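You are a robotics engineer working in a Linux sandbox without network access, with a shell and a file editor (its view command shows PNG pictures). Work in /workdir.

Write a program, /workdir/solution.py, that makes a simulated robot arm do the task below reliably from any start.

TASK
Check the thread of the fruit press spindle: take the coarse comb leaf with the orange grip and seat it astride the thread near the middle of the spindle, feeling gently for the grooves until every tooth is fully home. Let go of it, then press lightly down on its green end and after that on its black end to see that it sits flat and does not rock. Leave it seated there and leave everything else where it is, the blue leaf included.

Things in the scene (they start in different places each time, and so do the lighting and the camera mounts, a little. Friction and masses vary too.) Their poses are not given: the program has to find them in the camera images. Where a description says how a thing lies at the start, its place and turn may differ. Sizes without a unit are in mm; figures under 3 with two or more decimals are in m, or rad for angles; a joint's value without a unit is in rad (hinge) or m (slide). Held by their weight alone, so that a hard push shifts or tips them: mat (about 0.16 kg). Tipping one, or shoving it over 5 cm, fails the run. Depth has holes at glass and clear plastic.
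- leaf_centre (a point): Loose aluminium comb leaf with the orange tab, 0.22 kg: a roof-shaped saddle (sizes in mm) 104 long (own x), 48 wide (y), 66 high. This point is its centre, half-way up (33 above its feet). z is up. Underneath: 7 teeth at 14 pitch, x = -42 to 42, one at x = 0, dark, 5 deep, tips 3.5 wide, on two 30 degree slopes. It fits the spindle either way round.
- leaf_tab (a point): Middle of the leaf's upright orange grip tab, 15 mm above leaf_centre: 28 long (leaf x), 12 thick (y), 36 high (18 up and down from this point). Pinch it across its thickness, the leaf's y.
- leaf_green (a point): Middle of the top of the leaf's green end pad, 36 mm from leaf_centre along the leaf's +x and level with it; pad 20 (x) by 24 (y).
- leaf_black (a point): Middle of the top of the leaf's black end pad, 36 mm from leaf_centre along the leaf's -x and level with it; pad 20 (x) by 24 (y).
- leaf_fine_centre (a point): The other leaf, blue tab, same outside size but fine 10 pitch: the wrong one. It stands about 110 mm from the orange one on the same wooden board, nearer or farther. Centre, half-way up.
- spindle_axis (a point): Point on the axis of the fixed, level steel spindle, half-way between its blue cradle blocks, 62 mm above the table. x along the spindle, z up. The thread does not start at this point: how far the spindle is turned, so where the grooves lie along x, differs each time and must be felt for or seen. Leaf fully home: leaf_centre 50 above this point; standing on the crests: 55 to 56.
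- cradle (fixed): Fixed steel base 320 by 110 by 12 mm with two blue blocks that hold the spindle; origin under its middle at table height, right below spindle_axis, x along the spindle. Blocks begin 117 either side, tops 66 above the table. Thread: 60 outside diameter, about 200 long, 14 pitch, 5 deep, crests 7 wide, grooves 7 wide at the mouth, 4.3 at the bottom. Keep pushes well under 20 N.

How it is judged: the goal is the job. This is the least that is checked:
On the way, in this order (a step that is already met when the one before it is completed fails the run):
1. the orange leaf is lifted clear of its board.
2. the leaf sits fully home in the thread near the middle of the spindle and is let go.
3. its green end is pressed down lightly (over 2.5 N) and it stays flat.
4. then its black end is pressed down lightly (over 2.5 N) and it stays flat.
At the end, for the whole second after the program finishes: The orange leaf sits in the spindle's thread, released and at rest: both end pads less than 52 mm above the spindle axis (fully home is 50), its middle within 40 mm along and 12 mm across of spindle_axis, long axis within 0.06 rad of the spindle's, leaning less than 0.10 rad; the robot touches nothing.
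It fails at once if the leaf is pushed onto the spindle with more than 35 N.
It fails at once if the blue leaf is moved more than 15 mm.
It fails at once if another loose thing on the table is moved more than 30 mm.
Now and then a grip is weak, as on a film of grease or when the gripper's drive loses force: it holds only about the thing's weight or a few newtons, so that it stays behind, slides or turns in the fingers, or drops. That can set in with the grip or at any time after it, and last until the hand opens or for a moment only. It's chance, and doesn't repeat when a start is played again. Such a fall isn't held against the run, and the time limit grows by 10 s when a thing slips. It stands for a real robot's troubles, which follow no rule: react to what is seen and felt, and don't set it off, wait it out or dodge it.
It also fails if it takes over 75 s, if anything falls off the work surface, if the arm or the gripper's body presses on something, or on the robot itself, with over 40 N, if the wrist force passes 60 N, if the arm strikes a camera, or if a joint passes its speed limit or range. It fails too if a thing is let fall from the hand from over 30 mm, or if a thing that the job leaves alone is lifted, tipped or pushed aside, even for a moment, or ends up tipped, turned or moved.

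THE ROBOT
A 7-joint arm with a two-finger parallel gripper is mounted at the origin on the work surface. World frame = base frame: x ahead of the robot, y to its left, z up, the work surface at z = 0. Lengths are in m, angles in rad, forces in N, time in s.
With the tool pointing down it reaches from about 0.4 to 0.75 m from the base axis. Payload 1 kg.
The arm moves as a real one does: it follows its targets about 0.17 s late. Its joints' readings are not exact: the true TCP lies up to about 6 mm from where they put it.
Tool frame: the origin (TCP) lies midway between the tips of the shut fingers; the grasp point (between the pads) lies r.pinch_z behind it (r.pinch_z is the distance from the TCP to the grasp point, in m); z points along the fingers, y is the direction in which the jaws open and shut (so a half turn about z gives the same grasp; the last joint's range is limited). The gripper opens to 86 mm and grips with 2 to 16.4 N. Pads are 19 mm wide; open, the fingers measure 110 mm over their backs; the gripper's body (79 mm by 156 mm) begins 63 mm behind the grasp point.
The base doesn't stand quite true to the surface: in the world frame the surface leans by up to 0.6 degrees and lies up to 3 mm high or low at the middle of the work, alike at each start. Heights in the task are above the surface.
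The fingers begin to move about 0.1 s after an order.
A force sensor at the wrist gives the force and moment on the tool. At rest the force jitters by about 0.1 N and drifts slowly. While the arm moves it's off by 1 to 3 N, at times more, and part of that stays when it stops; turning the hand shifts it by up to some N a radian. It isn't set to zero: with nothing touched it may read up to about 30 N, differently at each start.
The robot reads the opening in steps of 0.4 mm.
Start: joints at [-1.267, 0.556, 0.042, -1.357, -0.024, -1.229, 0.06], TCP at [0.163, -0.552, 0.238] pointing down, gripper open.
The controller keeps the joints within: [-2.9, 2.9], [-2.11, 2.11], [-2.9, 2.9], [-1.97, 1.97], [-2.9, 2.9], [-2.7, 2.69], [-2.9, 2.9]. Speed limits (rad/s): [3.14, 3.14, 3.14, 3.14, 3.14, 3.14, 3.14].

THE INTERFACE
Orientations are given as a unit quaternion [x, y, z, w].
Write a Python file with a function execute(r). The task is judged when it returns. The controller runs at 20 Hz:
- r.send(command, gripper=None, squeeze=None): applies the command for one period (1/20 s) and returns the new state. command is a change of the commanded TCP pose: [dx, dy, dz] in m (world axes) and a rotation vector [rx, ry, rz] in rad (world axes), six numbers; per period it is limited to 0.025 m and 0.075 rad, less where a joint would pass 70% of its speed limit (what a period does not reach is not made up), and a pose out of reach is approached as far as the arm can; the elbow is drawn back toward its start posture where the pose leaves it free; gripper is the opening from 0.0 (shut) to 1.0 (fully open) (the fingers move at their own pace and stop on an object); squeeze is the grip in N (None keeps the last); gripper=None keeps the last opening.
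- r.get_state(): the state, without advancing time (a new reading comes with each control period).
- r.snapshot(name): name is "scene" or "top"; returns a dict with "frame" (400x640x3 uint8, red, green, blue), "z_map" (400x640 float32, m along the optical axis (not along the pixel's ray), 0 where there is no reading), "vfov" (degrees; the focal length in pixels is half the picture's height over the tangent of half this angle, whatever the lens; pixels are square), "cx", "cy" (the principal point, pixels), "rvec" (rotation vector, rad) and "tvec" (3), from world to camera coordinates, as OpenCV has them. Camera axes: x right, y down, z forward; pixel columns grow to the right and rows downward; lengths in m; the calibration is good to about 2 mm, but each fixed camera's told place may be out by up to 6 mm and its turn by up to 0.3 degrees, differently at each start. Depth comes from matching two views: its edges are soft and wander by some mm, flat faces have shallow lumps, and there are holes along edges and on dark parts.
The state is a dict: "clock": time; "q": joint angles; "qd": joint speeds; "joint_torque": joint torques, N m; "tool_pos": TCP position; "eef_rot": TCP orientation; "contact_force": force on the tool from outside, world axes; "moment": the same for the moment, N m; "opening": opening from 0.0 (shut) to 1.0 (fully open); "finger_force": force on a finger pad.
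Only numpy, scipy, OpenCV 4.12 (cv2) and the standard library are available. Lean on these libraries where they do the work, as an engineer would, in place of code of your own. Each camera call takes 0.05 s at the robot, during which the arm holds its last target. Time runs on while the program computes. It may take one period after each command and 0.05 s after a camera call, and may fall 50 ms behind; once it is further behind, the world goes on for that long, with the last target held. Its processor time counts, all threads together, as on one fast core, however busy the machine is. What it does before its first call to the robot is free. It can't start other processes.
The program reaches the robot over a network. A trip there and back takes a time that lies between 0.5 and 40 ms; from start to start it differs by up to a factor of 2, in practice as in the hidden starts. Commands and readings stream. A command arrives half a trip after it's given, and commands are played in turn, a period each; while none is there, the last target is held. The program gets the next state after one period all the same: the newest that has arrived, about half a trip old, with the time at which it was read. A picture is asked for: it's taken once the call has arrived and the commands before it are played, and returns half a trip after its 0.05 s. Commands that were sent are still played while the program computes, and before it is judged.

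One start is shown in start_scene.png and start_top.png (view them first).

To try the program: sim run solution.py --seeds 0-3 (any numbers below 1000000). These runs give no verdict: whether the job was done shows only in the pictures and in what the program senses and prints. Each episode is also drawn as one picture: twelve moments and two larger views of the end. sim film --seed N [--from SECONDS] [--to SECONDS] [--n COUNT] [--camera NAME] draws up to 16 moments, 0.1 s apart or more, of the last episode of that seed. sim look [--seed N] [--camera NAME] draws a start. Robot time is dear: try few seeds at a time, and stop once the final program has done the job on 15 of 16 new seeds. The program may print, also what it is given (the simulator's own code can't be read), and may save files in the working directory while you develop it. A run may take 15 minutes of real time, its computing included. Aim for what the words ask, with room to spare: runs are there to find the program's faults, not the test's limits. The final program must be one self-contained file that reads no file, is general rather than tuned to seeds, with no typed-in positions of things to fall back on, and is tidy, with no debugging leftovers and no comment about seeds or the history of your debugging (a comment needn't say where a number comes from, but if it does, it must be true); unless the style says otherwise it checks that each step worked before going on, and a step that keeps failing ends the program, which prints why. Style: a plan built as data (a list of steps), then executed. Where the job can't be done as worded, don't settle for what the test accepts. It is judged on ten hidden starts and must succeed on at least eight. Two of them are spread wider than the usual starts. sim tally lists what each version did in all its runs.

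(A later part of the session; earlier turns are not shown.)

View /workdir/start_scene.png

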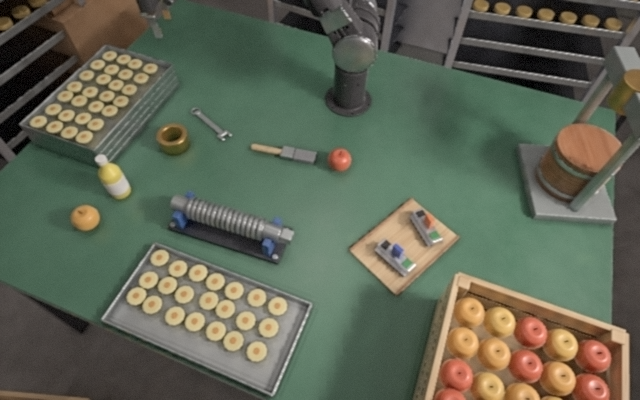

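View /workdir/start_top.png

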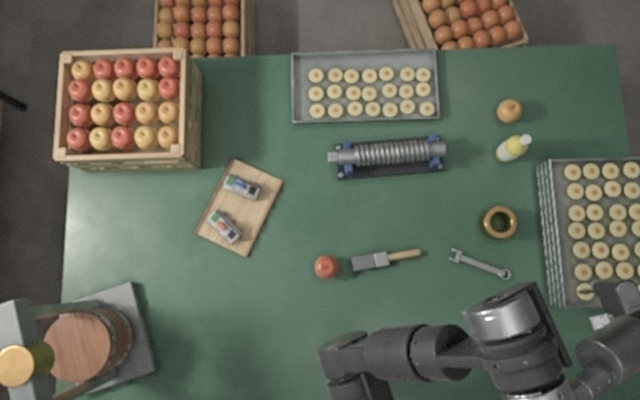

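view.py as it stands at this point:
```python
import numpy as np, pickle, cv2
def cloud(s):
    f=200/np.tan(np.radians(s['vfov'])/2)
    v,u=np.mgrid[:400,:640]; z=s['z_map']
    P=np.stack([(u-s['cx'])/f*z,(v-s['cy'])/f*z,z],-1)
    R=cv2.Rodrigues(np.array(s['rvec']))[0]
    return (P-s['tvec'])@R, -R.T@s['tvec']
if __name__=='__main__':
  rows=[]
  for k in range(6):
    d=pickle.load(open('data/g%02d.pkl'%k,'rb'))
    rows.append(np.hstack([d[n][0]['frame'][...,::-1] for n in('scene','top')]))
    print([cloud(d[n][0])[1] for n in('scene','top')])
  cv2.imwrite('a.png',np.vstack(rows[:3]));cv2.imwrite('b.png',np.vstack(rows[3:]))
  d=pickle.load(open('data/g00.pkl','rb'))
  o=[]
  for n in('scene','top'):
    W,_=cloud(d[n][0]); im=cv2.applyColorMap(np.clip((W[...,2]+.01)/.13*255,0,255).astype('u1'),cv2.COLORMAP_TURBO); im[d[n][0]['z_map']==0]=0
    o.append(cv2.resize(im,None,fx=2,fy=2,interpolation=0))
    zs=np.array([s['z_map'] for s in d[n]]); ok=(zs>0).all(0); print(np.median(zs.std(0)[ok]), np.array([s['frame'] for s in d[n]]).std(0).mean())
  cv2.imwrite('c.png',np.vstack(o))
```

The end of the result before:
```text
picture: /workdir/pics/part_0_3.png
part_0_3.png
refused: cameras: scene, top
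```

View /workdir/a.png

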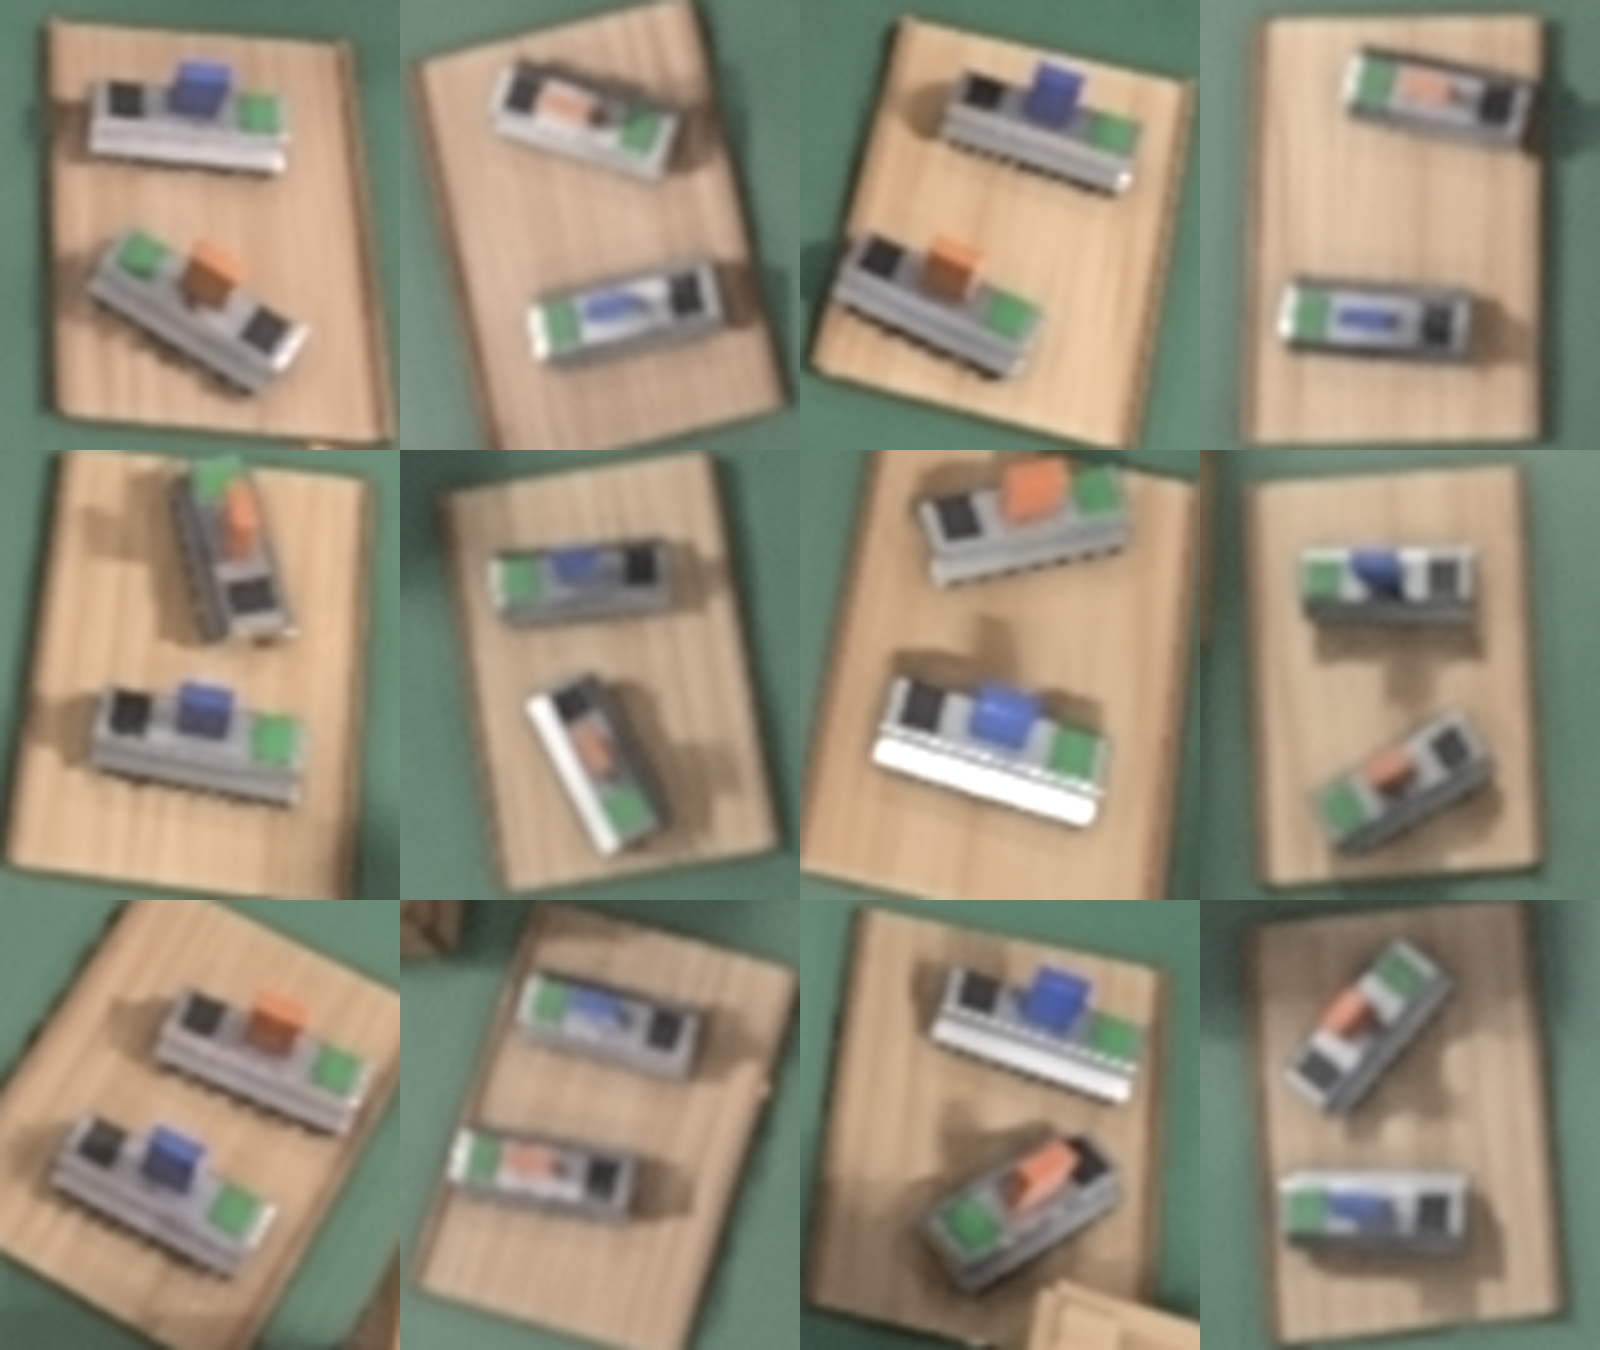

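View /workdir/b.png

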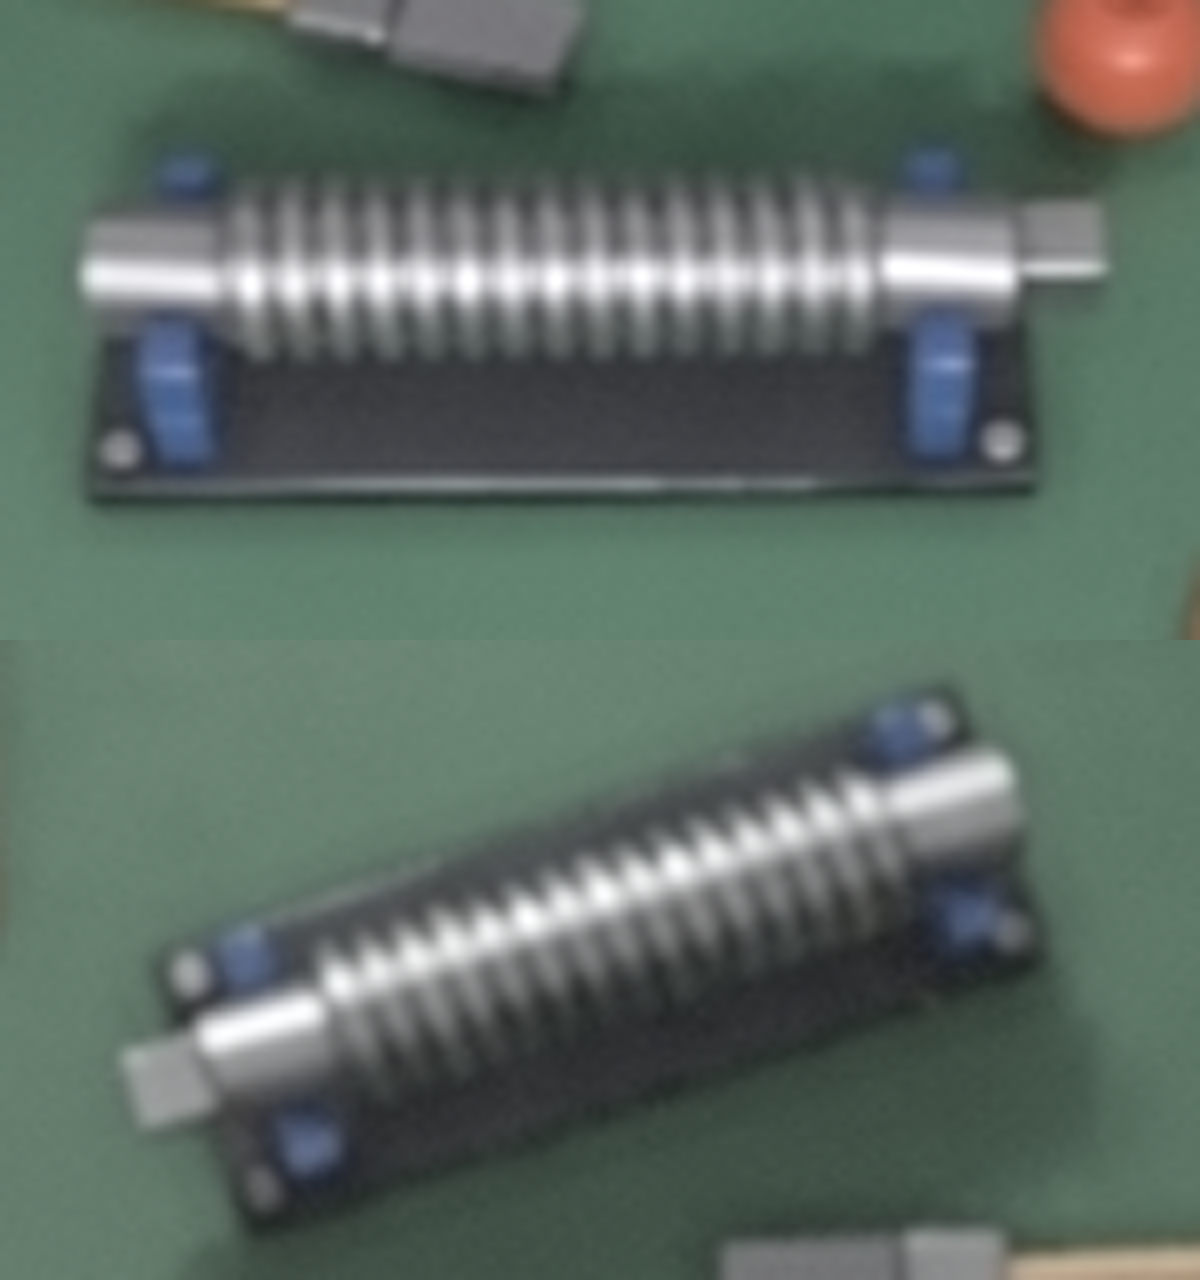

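```bash
cd /workdir; python3 -c "import matplotlib; print(matplotlib.__version__)"; cat > v3.py <<'E'
from view import *
np.set_printoptions(precision=4,suppress=True)
def avg(ss):
    s=dict(ss[0]); zs=np.array([x['z_map'] for x in ss]); n=(zs>0).sum(0)
    s['z_map']=zs.sum(0)/np.maximum(n,1); s['frame']=np.mean([x['frame'] for x in ss],0).astype('f4'); return s
for k in range(6):
    d=pickle.load(open('data/g%02d.pkl'%k,'rb'))
    for n in('scene','top'):
        s=avg(d[n]); W,c=cloud(s); F=s['frame']
        m=(s['z_map']>0)&(abs(W[...,2])<.025)&(F[...,1]>F[...,0]*1.1)&(W[...,0]>.25)&(W[...,0]<.8)&(abs(W[...,1])<.5)
        P=W[m]
        for i in range(3):
            A=np.c_[P[:,0]-.5,P[:,1],np.ones(len(P))]; p=np.linalg.lstsq(A,P[:,2],rcond=None)[0]; e=P[:,2]-A@p; P=P[abs(e)<2.5*e.std()]
        H=W[...,2]-((W[...,0]-.5)*p[0]+W[...,1]*p[1]+p[2])
        wood=(F[...,0]>F[...,2]*1.2)&(F[...,0]>F[...,1]*1.05)&(H>.003)&(H<.02)&(W[...,1]>.1)&(W[...,1]<.5)&(W[...,0]<.7)&(W[...,0]>.35)
        print(k,n,p,e.std().round(4),'board',np.median(H[wood]).round(4), np.median(F[wood],0))
        org=(F[...,0]>F[...,1]*1.35)&(H>.04)&(H<.085)
        N,L,st,ce=cv2.connectedComponentsWithStats(org.astype('u1'))
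        for i in range(1,N):
            q=W[L==i].mean(0)
            if st[i,4]>8 and st[i,4]<150 and .1<q[1]<.5 and .3<q[0]<.75: print('    ',st[i,4],q,H[L==i].max().round(4),F[L==i].mean(0).round())
E
python3 v3.py
```

```text
0 scene [-0.0091  0.0017  0.0036] 0.0013 board 0.0066 [205.5  170.75 142.5 ]
     81 [0.4468 0.4067 0.0658] 0.0709 [166. 116.  87.]
     14 [0.7157 0.4863 0.0598] 0.0834 [117.  80.  53.]
0 top [-0.0061 -0.0008  0.0015] 0.0016 board 0.0066 [198.75 170.25 146.5 ]
1 scene [-0.0065  0.0019 -0.0029] 0.0013 board 0.006 [219.   184.5  149.25]
     84 [0.4262 0.3271 0.0578] 0.0719 [161. 110.  80.]
     15 [0.7239 0.4988 0.0595] 0.0778 [146. 102.  70.]
     10 [0.7412 0.486  0.0549] 0.0825 [123.  85.  57.]
1 top [-0.003  -0.002   0.0037] 0.0016 board 0.0067 [209.   181.5  153.25]
2 scene [-0.0032 -0.0038 -0.0016] 0.0013 board 0.006 [204.25 173.   138.75]
     55 [0.4931 0.2032 0.0584] 0.0712 [186. 130. 103.]
2 top [-0.0054 -0.0052  0.0032] 0.0017 board 0.0068 [180.75 159.5  134.75]
3 scene [-0.0053 -0.0002 -0.0028] 0.0013 board 0.0062 [197.25 165.   131.  ]
     106 [0.502  0.3203 0.0562] 0.0723 [202. 136. 103.]
     9 [0.7282 0.4995 0.0498] 0.0636 [102.  69.  43.]
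3 top [-0.0079  0.002  -0.0026] 0.0016 board 0.0068 [185.   161.5  134.75]
     10 [0.4891 0.3306 0.0564] 0.0679 [135.  98.  82.]
4 scene [-0.0093 -0.0027  0.0059] 0.0013 board 0.0064 [190.    159.25  129.375]
     98 [0.4457 0.3757 0.0653] 0.0721 [166. 111.  85.]
4 top [-0.0056 -0.0002 -0.0071] 0.0017 board 0.0064 [183.  157.5 133.5]
5 scene [-0.0081 -0.0055  0.0035] 0.0013 board 0.0065 [147.25 125.   101.25]
     101 [0.4681 0.4493 0.0617] 0.073 [173. 119.  99.]
     15 [0.6498 0.4852 0.0593] 0.0813 [105.  73.  42.]
5 top [-0.007  -0.0014 -0.0015] 0.0016 board 0.006 [142.5   123.5   105.125]
     35 [0.472  0.4502 0.058 ] 0.0736 [161. 115.  98.]
Traceback (most recent call last):
  File "<string>", line 1, in <module>
    import matplotlib; print(matplotlib.__version__)
    ^^^^^^^^^^^^^^^^^
ModuleNotFoundError: No module named 'matplotlib'
```

```bash
cd /workdir; cat > v4.py <<'E'
from view import *
np.set_printoptions(precision=4,suppress=True)
def avg(ss):
    s=dict(ss[0]); zs=np.array([x['z_map'] for x in ss]); n=(zs>0).sum(0)
    s['z_map']=zs.sum(0)/np.maximum(n,1); s['frame']=np.mean([x['frame'] for x in ss],0).astype('f4'); return s
T={0:(.4468,.4067),1:(.4262,.3271),2:(.4931,.2032),3:(.502,.3203),4:(.4457,.3757),5:(.468,.449)}
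rows=[]
for k in range(6):
    d=pickle.load(open('data/g%02d.pkl'%k,'rb')); row=[]
    for n in('scene','top'):
        s=avg(d[n]); W,c=cloud(s); F=s['frame']
        m=(s['z_map']>0)&(abs(W[...,2])<.025)&(F[...,1]>F[...,0]*1.1)&(W[...,0]>.25)&(W[...,0]<.8)&(abs(W[...,1])<.5)
        P=W[m]
        for i in range(3):
            A=np.c_[P[:,0]-.5,P[:,1],np.ones(len(P))]; p=np.linalg.lstsq(A,P[:,2],rcond=None)[0]; e=P[:,2]-A@p; P=P[abs(e)<2.5*e.std()]
        W[...,2]-=((W[...,0]-.5)*p[0]+W[...,1]*p[1]+p[2])
        m=(np.linalg.norm(W[...,:2]-T[k],axis=-1)<.062)&(s['z_map']>0)
        Q=W[m];C=F[m]; hi=Q[Q[:,2]>.03]; c=hi[:,:2].mean(0); u=np.linalg.svd(hi[:,:2]-c)[2][0]
        L=np.c_[(Q[:,:2]-c)@u,(Q[:,:2]-c)@[-u[1],u[0]],Q[:,2]]*1000
        im=np.full((220,800//2*2,3),255,'u1')
        for z in (6,39,72): cv2.line(im,(0,int(210-z*2.5)),(800,int(210-z*2.5)),(200,200,200))
        for l,col in zip(L,C):
            col=tuple(int(x) for x in col[::-1])
            cv2.circle(im,(int(160+l[0]*2.5),int(210-l[2]*2.5)),2,col,-1)
            if abs(l[0])<45: cv2.circle(im,(int(400+l[1]*2.5),int(210-l[2]*2.5)),2,col,-1)
            if l[2]>12: cv2.circle(im,(int(640+l[0]*2.5),int(110-l[1]*2.5)),3,col,-1)
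        row.append(im)
    rows.append(np.hstack(row))
cv2.imwrite('a.png',np.vstack(rows))
E
python3 v4.py
```

View /workdir/a.png

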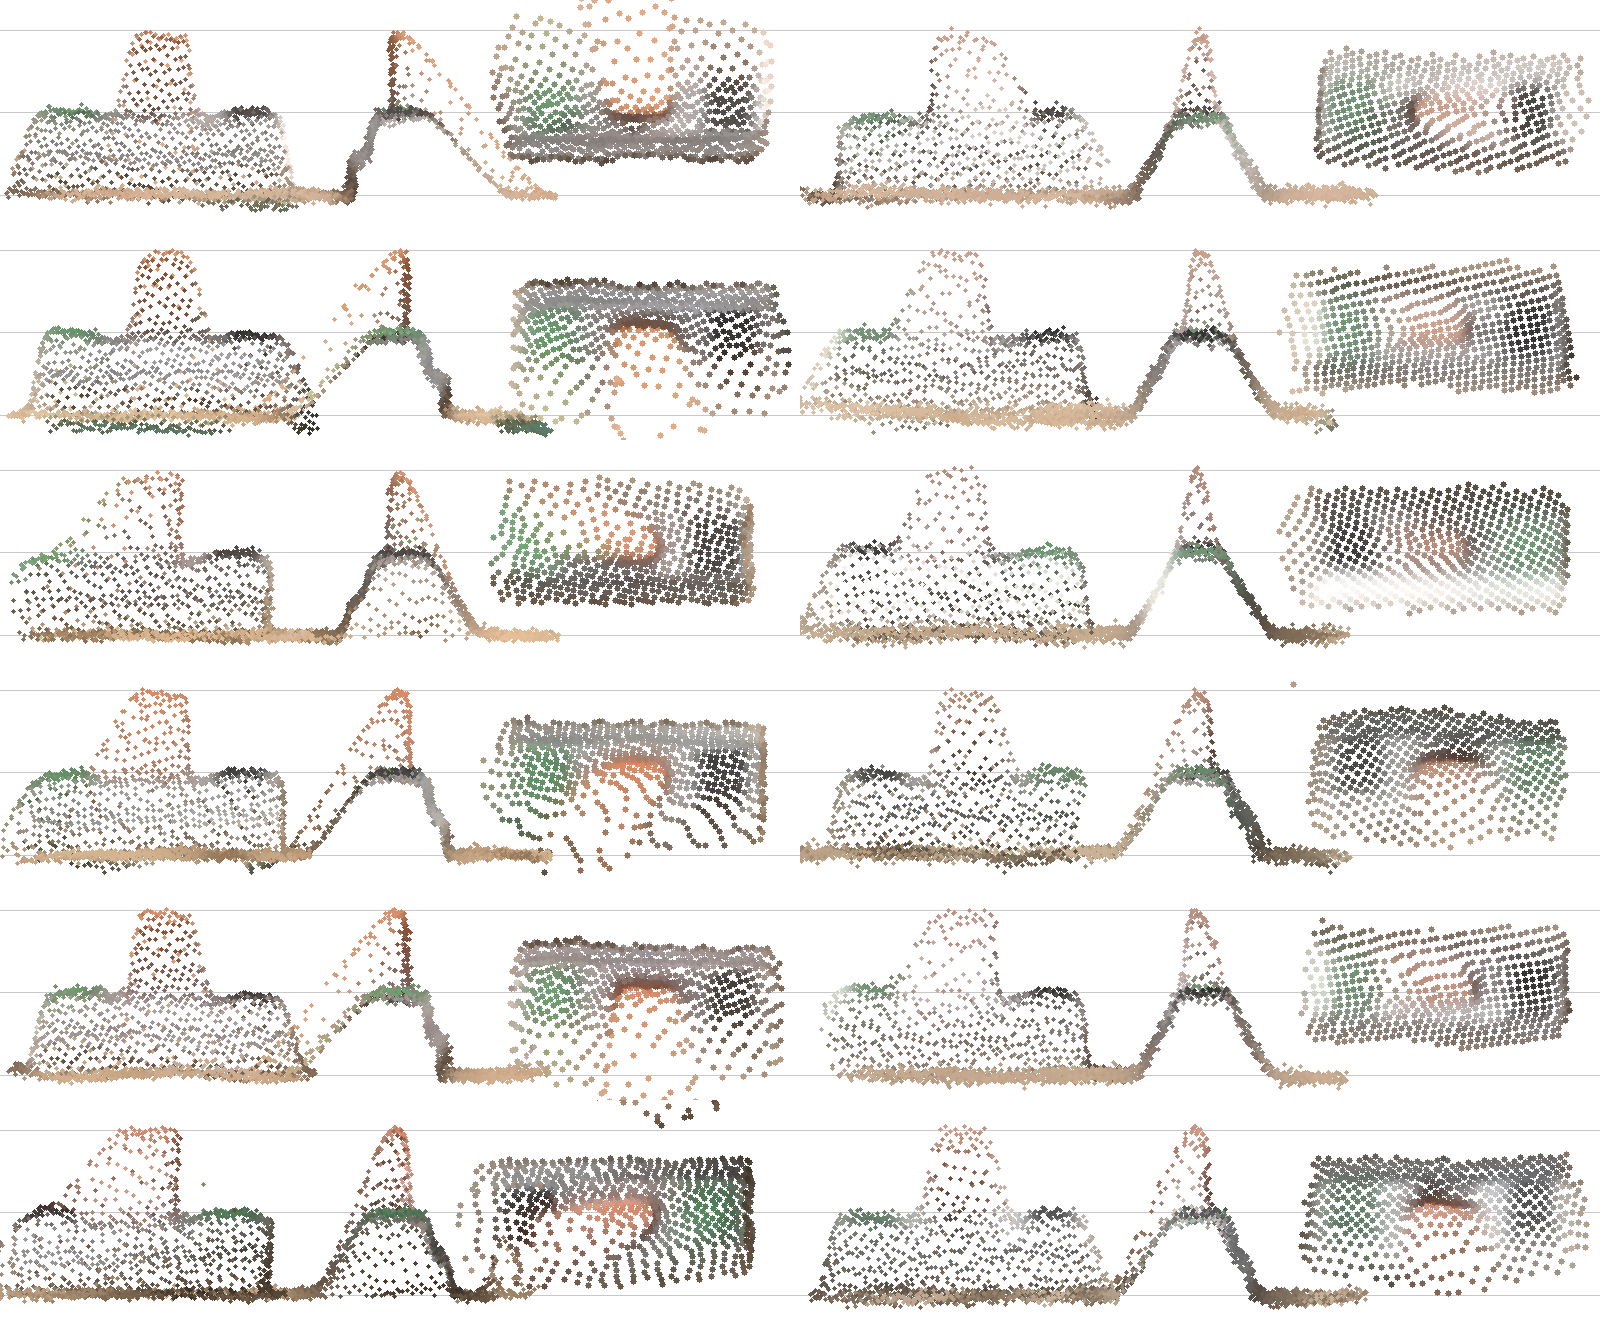

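```bash
cd /workdir; cat > per.py <<'E'
import cv2
import numpy as np
from scipy.optimize import least_squares
from scipy.spatial.transform import Rotation as Rot
MM=1e-3
def rz(a): return Rot.from_rotvec(np.multiply.outer(a,[0,0,1.])).as_matrix()
class View:
    def __init__(s,shots,level=None):
        a=shots[0]; zs=np.array([x['z_map'] for x in shots]); n=(zs>0).sum(0)
        s.z=(zs.sum(0)/np.maximum(n,1)).astype('f4'); s.ok=n>0
        s.rgb=np.mean([x['frame'] for x in shots],0,dtype='f4')
        s.f=200/np.tan(np.radians(a['vfov'])/2); s.c=np.array([a['cx'],a['cy']])
        s.R=cv2.Rodrigues(np.array(a['rvec'],float))[0].T; s.o=-s.R@a['tvec']
        s.update()
        if level is None: level=s.table()
        s.level=level; L,t=level
        s.R=L.T@s.R; s.o=L.T@(s.o-t); s.update()
        tot=s.rgb.sum(-1)+30
        r,g,b=np.moveaxis(s.rgb,-1,0)
        s.red=(r-g)/tot; s.green=(g-np.maximum(r,b))/tot; s.blue=(b-r)/tot; s.grey=(tot-30)/3
    def rays(s,u,v):
        return np.stack([(u-s.c[0])/s.f,(v-s.c[1])/s.f,np.ones(u.shape)],-1)@s.R.T
    def update(s):
        v,u=np.mgrid[:400,:640]; s.P=s.o+s.rays(u,v)*s.z[...,None]; s.h=np.where(s.ok,s.P[...,2],np.nan)
    def table(s):
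        P=s.P[s.ok&(abs(s.P[...,2])<.025)&(s.P[...,0]>.25)&(s.P[...,0]<.8)&(abs(s.P[...,1])<.5)][::3]
        A=np.c_[P[:,:2],np.ones(len(P))]; k=np.ones(len(P),bool)
        for i in range(6):
            p=np.linalg.lstsq(A[k],P[k,2],rcond=None)[0]; e=P[:,2]-A@p; k=abs(e)<2*e[k].std()+.0005
        return Rot.from_rotvec([p[1],-p[0],0]).as_matrix(),np.array([0,0,p[2]])
    def project(s,P):
        Q=(P-s.o)@s.R; return Q[...,:2]/Q[...,2:]*s.f+s.c
    def sample(s,img,P):
        uv=np.rint(s.project(P)).astype(int); return img[np.clip(uv[...,1],0,399),np.clip(uv[...,0],0,639)]
def box(c,h):
    n=np.vstack([np.eye(3),-np.eye(3)]); return n,(n@c+np.r_[h,h])*MM
def hull(pts):
    from scipy.spatial import ConvexHull
    e=np.unique(ConvexHull(np.array(pts)*MM).equations.round(7),axis=0); return e[:,:3],-e[:,3]
def prism(x0,x1,prof): return hull([(x,y*sg,z) for x in(x0,x1) for sg in(-1,1) for y,z in prof])
LEAF=[prism(-52,52,[(15,-3),(15,-25)]),prism(-52,52,[(15,-15),(24,-20),(24,-28),(21,-33)]),box([0,0,15],[14,6,18]),box([36,0,-2],[10,12,2]),box([-36,0,-2],[10,12,2])]
def cast(parts,o,d):
    out=[]
    for n,k in parts:
        gap=(k-n@o).astype('f4'); den=n.astype('f4')@d
        with np.errstate(divide='ignore',invalid='ignore'):
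            t=gap[:,None]/den
        near=np.where(den<0,t,-np.inf).max(0); far=np.where(den>0,t,np.inf).min(0)
        out.append(np.where(near<far,near,np.inf))
    return np.array(out)
def coarse_leaf(v):
    m=v.ok&(v.h>.058)&(v.h<.082)&(v.red>0.015)&(np.linalg.norm(v.P[...,:2],axis=-1)<.85)
    S=v.P[m]; S=S[np.unique(np.rint(S[:,:2]/.004),axis=0,return_index=True)[1]]
    S[:,2]=.039
    yaws=np.arange(0,2*np.pi,np.pi/18); R=rz(yaws)
    def at(img,pts): return v.sample(img,S[:,None,None]+np.einsum('aij,pj->api',R,np.array(pts)*MM))
    def miss(pts): return np.nan_to_num(np.minimum(abs(at(v.h,pts)-.039-np.array(pts)[:,2]*MM)/.015,1),nan=.5).mean(-1)
    tab=[(-7,0,30),(0,0,30),(7,0,30)]; g=[(36+a,b,0) for a in(-4,4) for b in(-5,5)]; k=[(-x,y,z) for x,y,z in g]
    ring=[(x,y,-33) for x in(-40,0,40) for y in(-42,42)]+[(-72,0,-33),(72,0,-33)]
    cost=miss(tab)+miss(g)+miss(k)+miss(ring)+1-np.clip(at(v.green,g).mean(-1)/.06,0,1)+1-np.clip(at(v.red,tab).mean(-1)/.05,0,1)
    i,j=np.unravel_index(cost.argmin(),cost.shape)
    far=np.linalg.norm(S-S[i],axis=1)>.05
    return S[i],R[j],cost[i,j],cost[far].min()
def fit(v,parts,p,R,floor,free,half=28,sig=1.2):
    u0,v0=np.rint(v.project(p)).astype(int)-half; n=2*half
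    vv,uu=np.mgrid[:2*n,:2*n]/2-.25
    d=v.rays(uu+u0,vv+v0).reshape(-1,3); bg=((floor-v.o[2])/d[:,2]).astype('f4')
    z=v.z[v0:v0+n,u0:u0+n]; ok=v.ok[v0:v0+n,u0:u0+n]
    def pose(x):
        y=np.zeros(6); y[free]=x; return p+y[:3]*MM,R@Rot.from_rotvec(y[3:]/40).as_matrix()
    def render(x):
        q,Q=pose(x); t=np.minimum(cast(parts,Q.T@(v.o-q),(Q.T@d.T).astype('f4')).min(0),bg)
        return cv2.GaussianBlur(cv2.resize(t.reshape(2*n,2*n),(n,n),interpolation=cv2.INTER_AREA),(0,0),sig),t<bg
    use=ok&(cv2.dilate(render(np.zeros(len(free)))[1].reshape(2*n,2*n)[::2,::2].astype('u1'),np.ones((7,7)))>0)
    res=lambda x:(render(x)[0]-z)[use]/MM
    jac=lambda x:np.array([(res(x+e)-res(x-e))/1.6 for e in np.eye(len(free))*.8]).T
    s=least_squares(res,np.zeros(len(free)),jac,loss='soft_l1',f_scale=2,max_nfev=8,x_scale=5)
    return *pose(s.x),np.abs(s.fun).mean(),(render(s.x)[0]-z)*use
def spindle(v):
    m=v.ok&(v.h>.072)&(v.h<.1)&(abs(v.blue)<.06)&(np.linalg.norm(v.P[...,:2],axis=-1)<.85)
    B=v.P[v.ok&(v.blue>.1)&(v.h>.03)&(v.h<.075)]
    N,L,st,_=cv2.connectedComponentsWithStats(m.astype('u1')); best=None
    for i in np.nonzero(st[:,4]>300)[0][1:]:
        P=v.P[L==i]; c=P.mean(0); a=np.linalg.svd(P[:,:2]-c[:2],full_matrices=False)[2][0]; R=rz(np.arctan2(a[1],a[0]))
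        b=(B-c)@R; b=b[(abs(b[:,1])<.06)&(abs(abs(b[:,0])-.127)<.045)]
        sc=min((b[:,0]>0).sum(),(b[:,0]<0).sum())
        if sc and(best is None or sc>best[0]): best=sc,P,c+R[:,0]*(np.median(b[b[:,0]>0,0])+np.median(b[b[:,0]<0,0]))/2,R
    sc,P,c,R=best; c[2]=.062
    Q=(v.P[v.ok&(v.h>.068)]-c)@R; Q=Q[(abs(Q[:,0])<.095)&(abs(Q[:,1])<.035)]
    e=R.T@(v.o-c); e=e[1:]/np.linalg.norm(e[1:]); Q=Q[(Q[:,1:]@e)>.72*np.linalg.norm(Q[:,1:],axis=1)]
    s=least_squares(lambda x:np.hypot(Q[:,1]-x[0]-x[1]*Q[:,0],Q[:,2])-x[2],[0,0,.028],loss='soft_l1',f_scale=.001)
    return c+R[:,1]*s.x[0],R@rz(s.x[1]),s.x[2],sc,len(Q)
yaw=lambda R:np.arctan2(R[1,0],R[0,0])
if __name__=='__main__':
    import pickle,time
    np.set_printoptions(precision=4,suppress=True); rows=[]
    for k in range(6):
        d=pickle.load(open('data/g%02d.pkl'%k,'rb')); t=time.time()
        V=[View(d[n]) for n in('top','scene')]; t1=time.time()
        p,R,c,c2=coarse_leaf(V[0]); t2=time.time(); print(k,p,yaw(R),c,c2)
        row=[]
        for v in V:
            q,Q,e,im=fit(v,LEAF,p,R,.006,[0,1,2,5]); row.append(im)
            a=spindle(v)
            print('   ',q,round(yaw(Q),3),round(e,2),'|',a[0],round(yaw(a[1])%np.pi,4),np.array(a[2:]),'|',[round(fit(v,LEAF,q,Q,.006,[0,1,2,5],sig=s)[2],2) for s in(.9,1.5)])
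        print(t1-t,t2-t1,time.time()-t2); rows.append(np.vstack(row))
    cv2.imwrite('a.png',cv2.resize(np.clip(128+np.hstack(rows)*1e4,0,255).astype('u1'),None,fx=5,fy=5,interpolation=0))
E
OMP_NUM_THREADS=1 python3 per.py
```

View /workdir/a.png

```text
0 [0.4575 0.4089 0.039 ] -1.9198621771937632 0.47954291934854343 2.379278314862453
    [0.4568 0.4093 0.0354] -1.87 1.96 | [ 0.4744 -0.0547  0.062 ] 1.2429 [  0.0278 111.     928.    ] | [np.float32(1.75), np.float32(2.27)]
    [0.4437 0.4065 0.0389] -1.879 1.62 | [ 0.463  -0.0534  0.062 ] 1.2274 [  0.0284 147.     855.    ] | [np.float32(1.66), np.float32(2.19)]
1.0996010303497314 0.139939546585083 1.018308401107788
1 [0.4296 0.324  0.039 ] 1.3962634015954636 0.368741941159906 2.495901196206792
    [0.4335 0.3243 0.0383] 1.414 1.92 | [ 0.4844 -0.2158  0.062 ] 1.2865 [  0.0278  78.     868.    ] | [np.float32(1.83), np.float32(2.13)]
    [0.4237 0.3268 0.0375] 1.39 2.42 | [ 0.4777 -0.2051  0.062 ] 1.2992 [  0.0284 118.     795.    ] | [np.float32(2.09), np.float32(2.76)]
0.6514585018157959 0.2728896141052246 0.7606494426727295
2 [0.4848 0.1993 0.039 ] -2.617993877991495 0.33442077067442755 2.778083291340935
    [0.4887 0.1992 0.0386] -2.639 1.8 | [ 0.4646 -0.1585  0.062 ] 1.6284 [  0.0279  92.     896.    ] | [np.float32(1.75), np.float32(2.0)]
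    [0.4879 0.1995 0.0371] -2.62 2.3 | [ 0.4626 -0.1535  0.062 ] 1.6303 [  0.0277 148.     792.    ] | [np.float32(2.05), np.float32(2.57)]
0.1692976951599121 0.1647322177886963 0.6831450462341309
3 [0.4896 0.3334 0.039 ] 2.0943951023931953 0.300677552450348 2.3216517984826153
    [0.4947 0.3324 0.0386] 2.106 1.86 | [0.4307 0.0207 0.062 ] 1.88 [  0.0276  63.     878.    ] | [np.float32(1.77), np.float32(2.03)]
    [0.4999 0.3199 0.0376] 2.102 2.59 | [0.4373 0.0077 0.062 ] 1.883 [  0.0279 133.     852.    ] | [np.float32(1.93), np.float32(2.69)]
0.15083932876586914 0.07154965400695801 0.8039140701293945
4 [0.4492 0.3787 0.039 ] 1.3962634015954636 0.4496292091446312 2.64020064882868
    [0.4495 0.3836 0.0375] 1.438 2.64 | [ 0.502  -0.1434  0.062 ] 1.2708 [  0.0279  95.     844.    ] | [np.float32(2.6), np.float32(3.01)]
    [0.4432 0.3748 0.0384] 1.421 2.29 | [ 0.4984 -0.1446  0.062 ] 1.2623 [  0.028 156.    850.   ] | [np.float32(2.13), np.float32(2.58)]
0.12779951095581055 0.3505268096923828 0.676912784576416
5 [0.473  0.4524 0.039 ] -0.6981317007977321 0.3885103764195392 2.772773666961932
    [0.4737 0.4536 0.0375] -0.72 2.19 | [0.4277 0.0209 0.062 ] 1.4257 [  0.0271 110.     885.    ] | [np.float32(2.09), np.float32(2.49)]
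    [0.4702 0.4461 0.0389] -0.681 1.71 | [0.4285 0.0189 0.062 ] 1.4333 [  0.0285 163.     856.    ] | [np.float32(1.38), np.float32(1.84)]
0.15951204299926758 0.26789116859436035 0.7976250648498535
```

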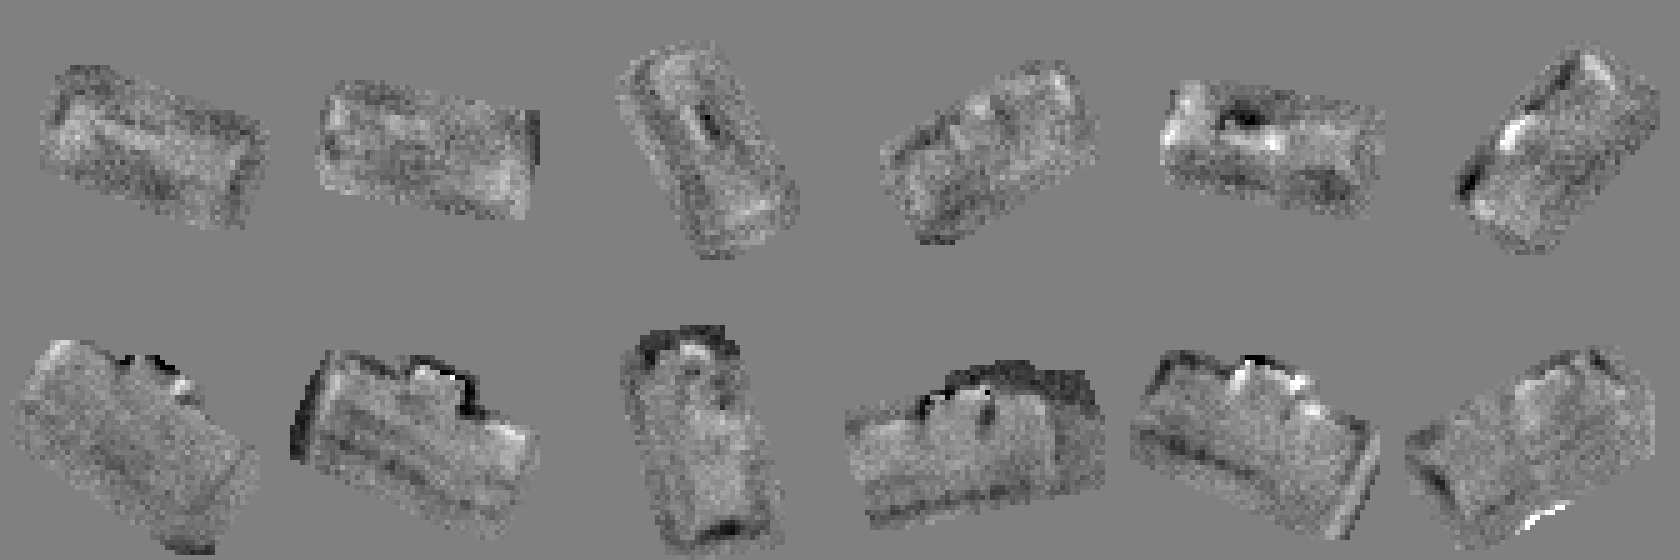

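```bash
cd /workdir; mkdir -p logs; (sed '/^if __name__/,$d' per.py; cat <<'E'
import pickle
def execute(r):
    log=[]; shots={}
    try: go(r,log,shots)
    finally: pickle.dump((log,shots),open('/workdir/logs/x1.pkl','wb'))
def go(r,log,shots):
    def snap(tag,n=3):
        shots[tag]={c:[r.snapshot(c) for i in range(n)] for c in('top','scene')}; shots[tag]['s']=r.get_state(); return shots[tag]
    d=snap('start'); V=[View(d[n]) for n in('top','scene')]
    p,R,c,c2=coarse_leaf(V[0]); fs=[fit(v,LEAF,p,R,.006,[0,1,5],sig=1.) for v in V]; sp=[spindle(v) for v in V]
    w=lambda v,p:v.level[0]@p+v.level[1]
    lp=np.mean([w(v,f[0]) for v,f in zip(V,fs)],0); ly=yaw(fs[0][1]); sc=np.mean([w(v,f[0]) for v,f in zip(V,sp)],0); sy=np.mean([yaw(f[1])%np.pi for f in sp])
    print(lp,ly,sc,sy,r.get_state()['clock'])
    st={'s':r.get_state(),'cmd':np.zeros(3),'tag':''}
    def send(dp=(0,0,0),dr=(0,0,0),g=None,sq=None):
        st['s']=r.send(np.r_[dp,dr],g,sq); st['cmd']=st['cmd']+dp; log.append((st['tag'],st['cmd'],st['s'])); return st['s']
    def wait(n,g=None,sq=None):
        for i in range(n): send(g=g,sq=sq)
    def move(p,y,T,polar=False):
        p0=st['s']['tool_pos']; R0=Rot.from_quat(st['s']['eef_rot']); R1=Rot.from_matrix(rz(y)@np.diag([1,-1,-1.])); rv=(R1*R0.inv()).as_rotvec()
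        n=int(T*20); s=np.linspace(0,1,n+1); s=s*s*(3-2*s)
        P=p0+s[:,None]*(p-p0)
        if polar:
            a=np.arctan2(p0[1],p0[0])*(1-s)+s*np.arctan2(p[1],p[0]); q=np.hypot(*p0[:2])*(1-s)+s*np.hypot(*p[:2]); P[:,0]=q*np.cos(a);P[:,1]=q*np.sin(a)
        for i in range(n): send(P[i+1]-P[i],rv*(s[i+1]-s[i]))
        wait(10); print(st['tag'],'err',(st['s']['tool_pos']-p).round(4),(R1*Rot.from_quat(st['s']['eef_rot']).inv()).as_rotvec().round(4),st['s']['contact_force'].round(2),st['s']['q'].round(2))
    az=np.arctan2(lp[1],lp[0]); gy=az+(ly-az+np.pi/2)%np.pi-np.pi/2; sy=gy+(sy-gy+np.pi/2)%np.pi-np.pi/2
    wait(2); st['tag']='go'; move(np.r_[lp[:2],.24],gy,4,True)
    st['tag']='hover'; move(lp+[0,0,.06],gy,1.2); snap('open'); wait(25,g=0); snap('shut'); wait(20,g=.5); snap('half')
    st['tag']='down'; move(lp+[0,0,.008],gy,1); st['tag']='close'; wait(25,g=0,sq=16.4); print(st['s']['opening']*86,st['s']['finger_force']); snap('grip')
    st['tag']='lift'; move(lp+[0,0,.12],gy,1.5); snap('lift')
    st['tag']='carry'; move(np.r_[sc[:2],lp[2]+.12],sy,2.5,True)
    st['tag']='above'; move(sc+[0,0,.058+.02],sy,.8); snap('above'); wait(10)
    f0=np.mean([l[2]['contact_force'] for l in log[-8:]],0); ax=rz(sy)[:,0]; la=rz(sy)[:,1]
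    F=lambda:st['s']['contact_force']-f0
    st['tag']='touch'
    for i in range(140):
        send([0,0,-.0003])
        if F()[2]>4: break
    st['tag']='hold'; wait(15)
    st['tag']='slide'
    for i in range(200):
        f=F(); send(ax*.0002*(abs(f@ax)<6)+la*np.clip(f@la*.00005,-.0003,.0003)+[0,0,np.clip((f[2]-4)*.00005,-.0003,.0003)])
    st['tag']='back'
    for i in range(80):
        f=F(); send(-ax*.0002*((f@ax)<6)+la*np.clip(f@la*.00005,-.0003,.0003)+[0,0,np.clip((f[2]-4)*.00005,-.0003,.0003)])
    st['tag']='relax'
    for i in range(40):
        f=F(); send(np.clip((f-[0,0,3])*.00005,-.0003,.0003))
    snap('seated'); q=st['s']['tool_pos']
    st['tag']='open'; wait(15,g=.45); st['tag']='up'; move(q+[0,0,.06],sy,1); wait(15,g=0); move(q+[0,0,.06]+ax*.036,sy,.7); snap('released'); st['tag']='pre'; move(q+[0,0,.005]+ax*.036,sy,1)
    f0=np.mean([l[2]['contact_force'] for l in log[-4:]],0); st['tag']='press'
    for i in range(100):
        send([0,0,-.0003])
        if F()[2]>3: break
    wait(15); snap('press'); st['tag']='end'; move(q+[0,0,.15],sy,1.5); snap('end')
E
) > x1.py; sim run x1.py --seeds 1 --film
```

```text
seed 1: stopped at 5.95 s: the arm or the gripper's body pressed on something with over 40 N (5.95 s, 0.46 s of it while the program computed)
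  peaks (forces smoothed over 0.04 s; joint_speed as a share of its limit): {'wrist_N': 42.15, 'joint_speed': 0.7}
  printed:
    [0.49788624 0.32598862 0.03690732] 2.0997516404489165 [0.43419729 0.01414396 0.05985995] 1.8835417582509129 0.9083
    go err [-0.0546 -0.2054  0.0043] [-0.0502  0.0023 -0.3107] [  2.58 -14.49  -6.38] [ 0.3   1.72 -2.63 -1.57  1.92 -2.65  2.9 ]
seed 1 drawn, picture: /workdir/pics/film_7_1.png
1 run
```

View /workdir/pics/film_7_1.png

```bash
cd /workdir; python3 -c "
import pickle,numpy as np
np.set_printoptions(precision=3,suppress=True,linewidth=200)
log,sh=pickle.load(open('logs/x1.pkl','rb'))
for t,c,s in log[::4]: print(t,round(s['clock'],2),c,s['tool_pos'],s['q'],s['eef_rot'])
"
```

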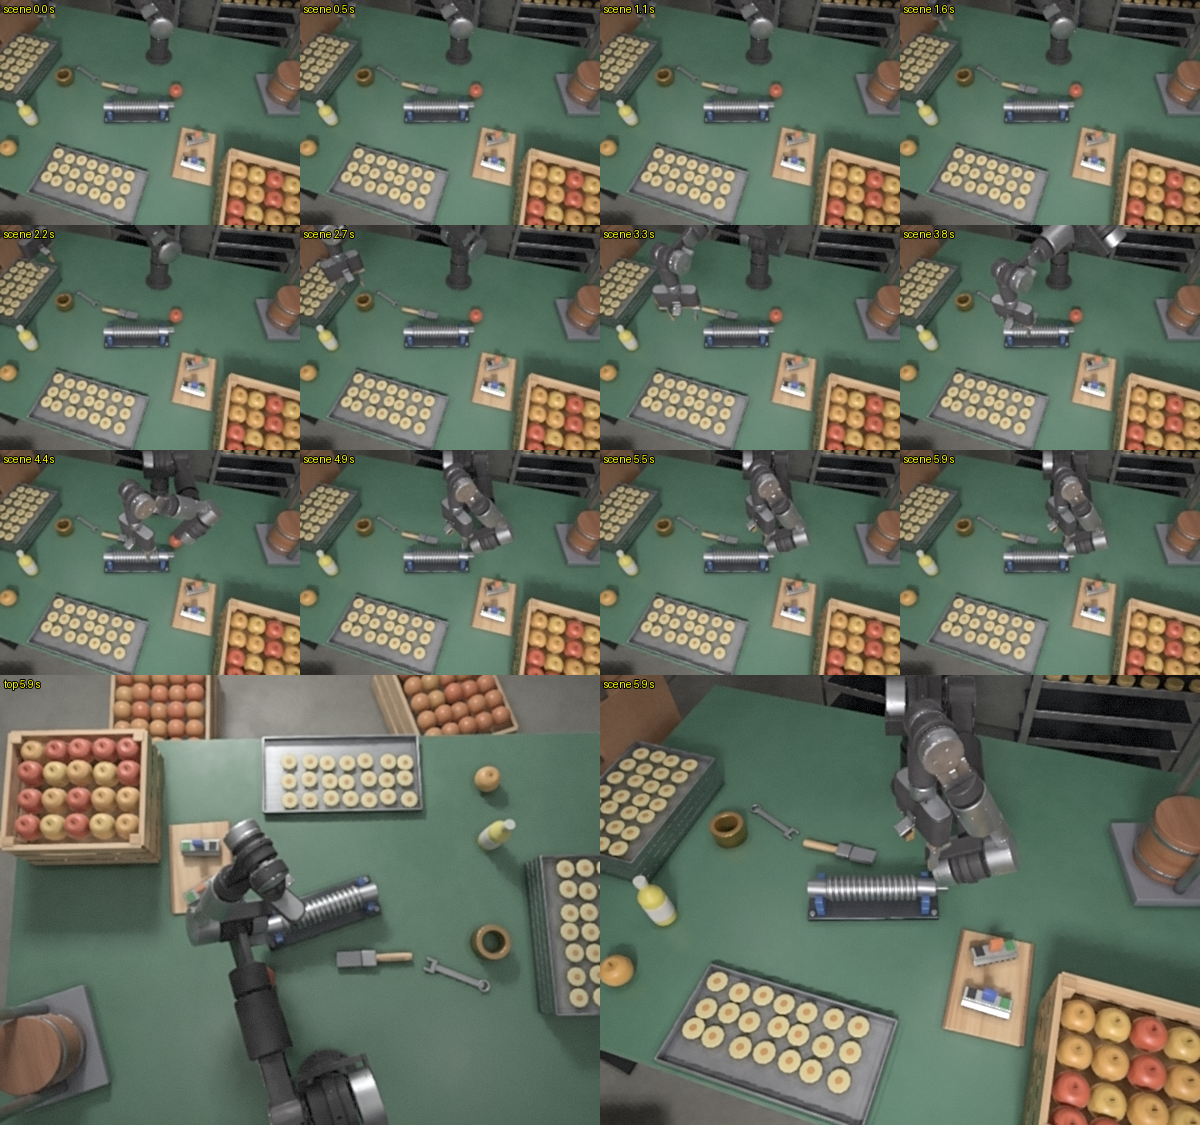

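```text
 0.96 [0. 0. 0.] [ 0.163 -0.547  0.23 ] [-1.268  0.566  0.044 -1.365 -0.022 -1.229  0.06 ] [ 0.801 -0.599 -0.007 -0.006]
go 1.16 [0.004 0.001 0.   ] [ 0.163 -0.547  0.23 ] [-1.268  0.566  0.044 -1.365 -0.022 -1.229  0.06 ] [ 0.801 -0.599 -0.007 -0.006]
go 1.36 [0.022 0.006 0.   ] [ 0.169 -0.547  0.232] [-1.256  0.565  0.042 -1.362 -0.022 -1.229  0.092] [ 0.795 -0.607 -0.005 -0.005]
go 1.56 [0.052 0.017 0.001] [ 0.187 -0.543  0.235] [-1.216  0.563  0.034 -1.356 -0.02  -1.23   0.177] [ 0.778 -0.628 -0.003 -0.001]
go 1.76 [0.092 0.034 0.001] [ 0.218 -0.532  0.238] [-1.15   0.563  0.021 -1.349 -0.014 -1.233  0.318] [ 0.75  -0.662 -0.002  0.   ]
go 1.96 [0.14  0.059 0.001] [ 0.259 -0.515  0.241] [-1.063  0.564  0.004 -1.339 -0.005 -1.237  0.508] [ 0.709 -0.705  0.     0.002]
go 2.16 [0.191 0.093 0.002] [ 0.307 -0.489  0.241] [-0.957  0.572 -0.016 -1.328  0.005 -1.242  0.74 ] [-0.655  0.755  0.    -0.002]
go 2.36 [0.244 0.138 0.003] [ 0.359 -0.454  0.242] [-0.836  0.58  -0.038 -1.315  0.018 -1.249  1.008] [-0.589  0.808  0.001 -0.002]
go 2.56 [0.295 0.192 0.003] [ 0.411 -0.409  0.242] [-0.703  0.59  -0.062 -1.3    0.032 -1.257  1.305] [-0.511  0.859  0.001 -0.002]
go 2.76 [0.34  0.256 0.004] [ 0.462 -0.353  0.243] [-0.561  0.6   -0.086 -1.284  0.048 -1.266  1.623] [-0.422  0.906  0.002 -0.003]
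go 2.96 [0.377 0.328 0.005] [ 0.506 -0.288  0.243] [-0.414  0.611 -0.111 -1.268  0.065 -1.275  1.956] [-0.325  0.946  0.003 -0.003]
go 3.16 [0.404 0.405 0.006] [ 0.542 -0.216  0.244] [-0.264  0.621 -0.135 -1.252  0.083 -1.284  2.297] [-0.221  0.975  0.004 -0.004]
go 3.36 [0.42  0.483 0.006] [ 0.568 -0.139  0.245] [-0.115  0.631 -0.16  -1.238  0.103 -1.292  2.638] [-0.115  0.993  0.004 -0.004]
go 3.56 [0.425 0.561 0.007] [ 0.58  -0.067  0.244] [ 0.102  0.7   -0.369 -1.177  0.261 -1.327  2.851] [-0.018  1.     0.011 -0.008]
go 3.76 [0.421 0.634 0.008] [ 0.578 -0.022  0.238] [ 0.314  0.866 -0.774 -1.096  0.59  -1.425  2.891] [ 0.062  0.998  0.015 -0.018]
go 3.96 [0.408 0.701 0.008] [0.573 0.02  0.238] [ 0.442  1.071 -1.208 -1.052  0.976 -1.593  2.897] [ 0.13   0.991  0.016 -0.023]
go 4.16 [0.391 0.758 0.009] [0.567 0.052 0.241] [ 0.468  1.286 -1.647 -1.051  1.368 -1.834  2.898] [ 0.184  0.982  0.017 -0.024]
go 4.36 [0.372 0.805 0.009] [0.552 0.066 0.246] [ 0.389  1.48  -2.083 -1.129  1.733 -2.133  2.899] [ 0.235  0.972  0.021 -0.024]
go 4.56 [0.355 0.84  0.01 ] [0.515 0.085 0.243] [ 0.359  1.599 -2.33  -1.289  1.877 -2.342  2.899] [ 0.275  0.961  0.02  -0.023]
go 4.76 [0.342 0.863 0.01 ] [0.479 0.104 0.243] [ 0.347  1.66  -2.465 -1.426  1.904 -2.483  2.899] [ 0.311  0.95   0.021 -0.02 ]
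go 4.96 [0.336 0.873 0.01 ] [0.455 0.116 0.244] [ 0.32   1.698 -2.568 -1.512  1.913 -2.593  2.899] [ 0.338  0.941  0.021 -0.018]
go 5.16 [0.335 0.873 0.01 ] [0.445 0.122 0.244] [ 0.303  1.714 -2.617 -1.551  1.916 -2.645  2.899] [ 0.351  0.936  0.022 -0.016]
go 5.36 [0.335 0.873 0.01 ] [0.443 0.121 0.244] [ 0.297  1.717 -2.627 -1.563  1.918 -2.652  2.901] [ 0.356  0.934  0.022 -0.012]
hover 5.56 [0.336 0.874 0.009] [0.443 0.12  0.244] [ 0.295  1.718 -2.629 -1.566  1.918 -2.653  2.902] [ 0.357  0.934  0.022 -0.011]
hover 5.76 [ 0.341  0.896 -0.006] [0.443 0.119 0.242] [ 0.292  1.726 -2.64  -1.579  1.92  -2.653  2.902] [ 0.36   0.933  0.019 -0.006]
```

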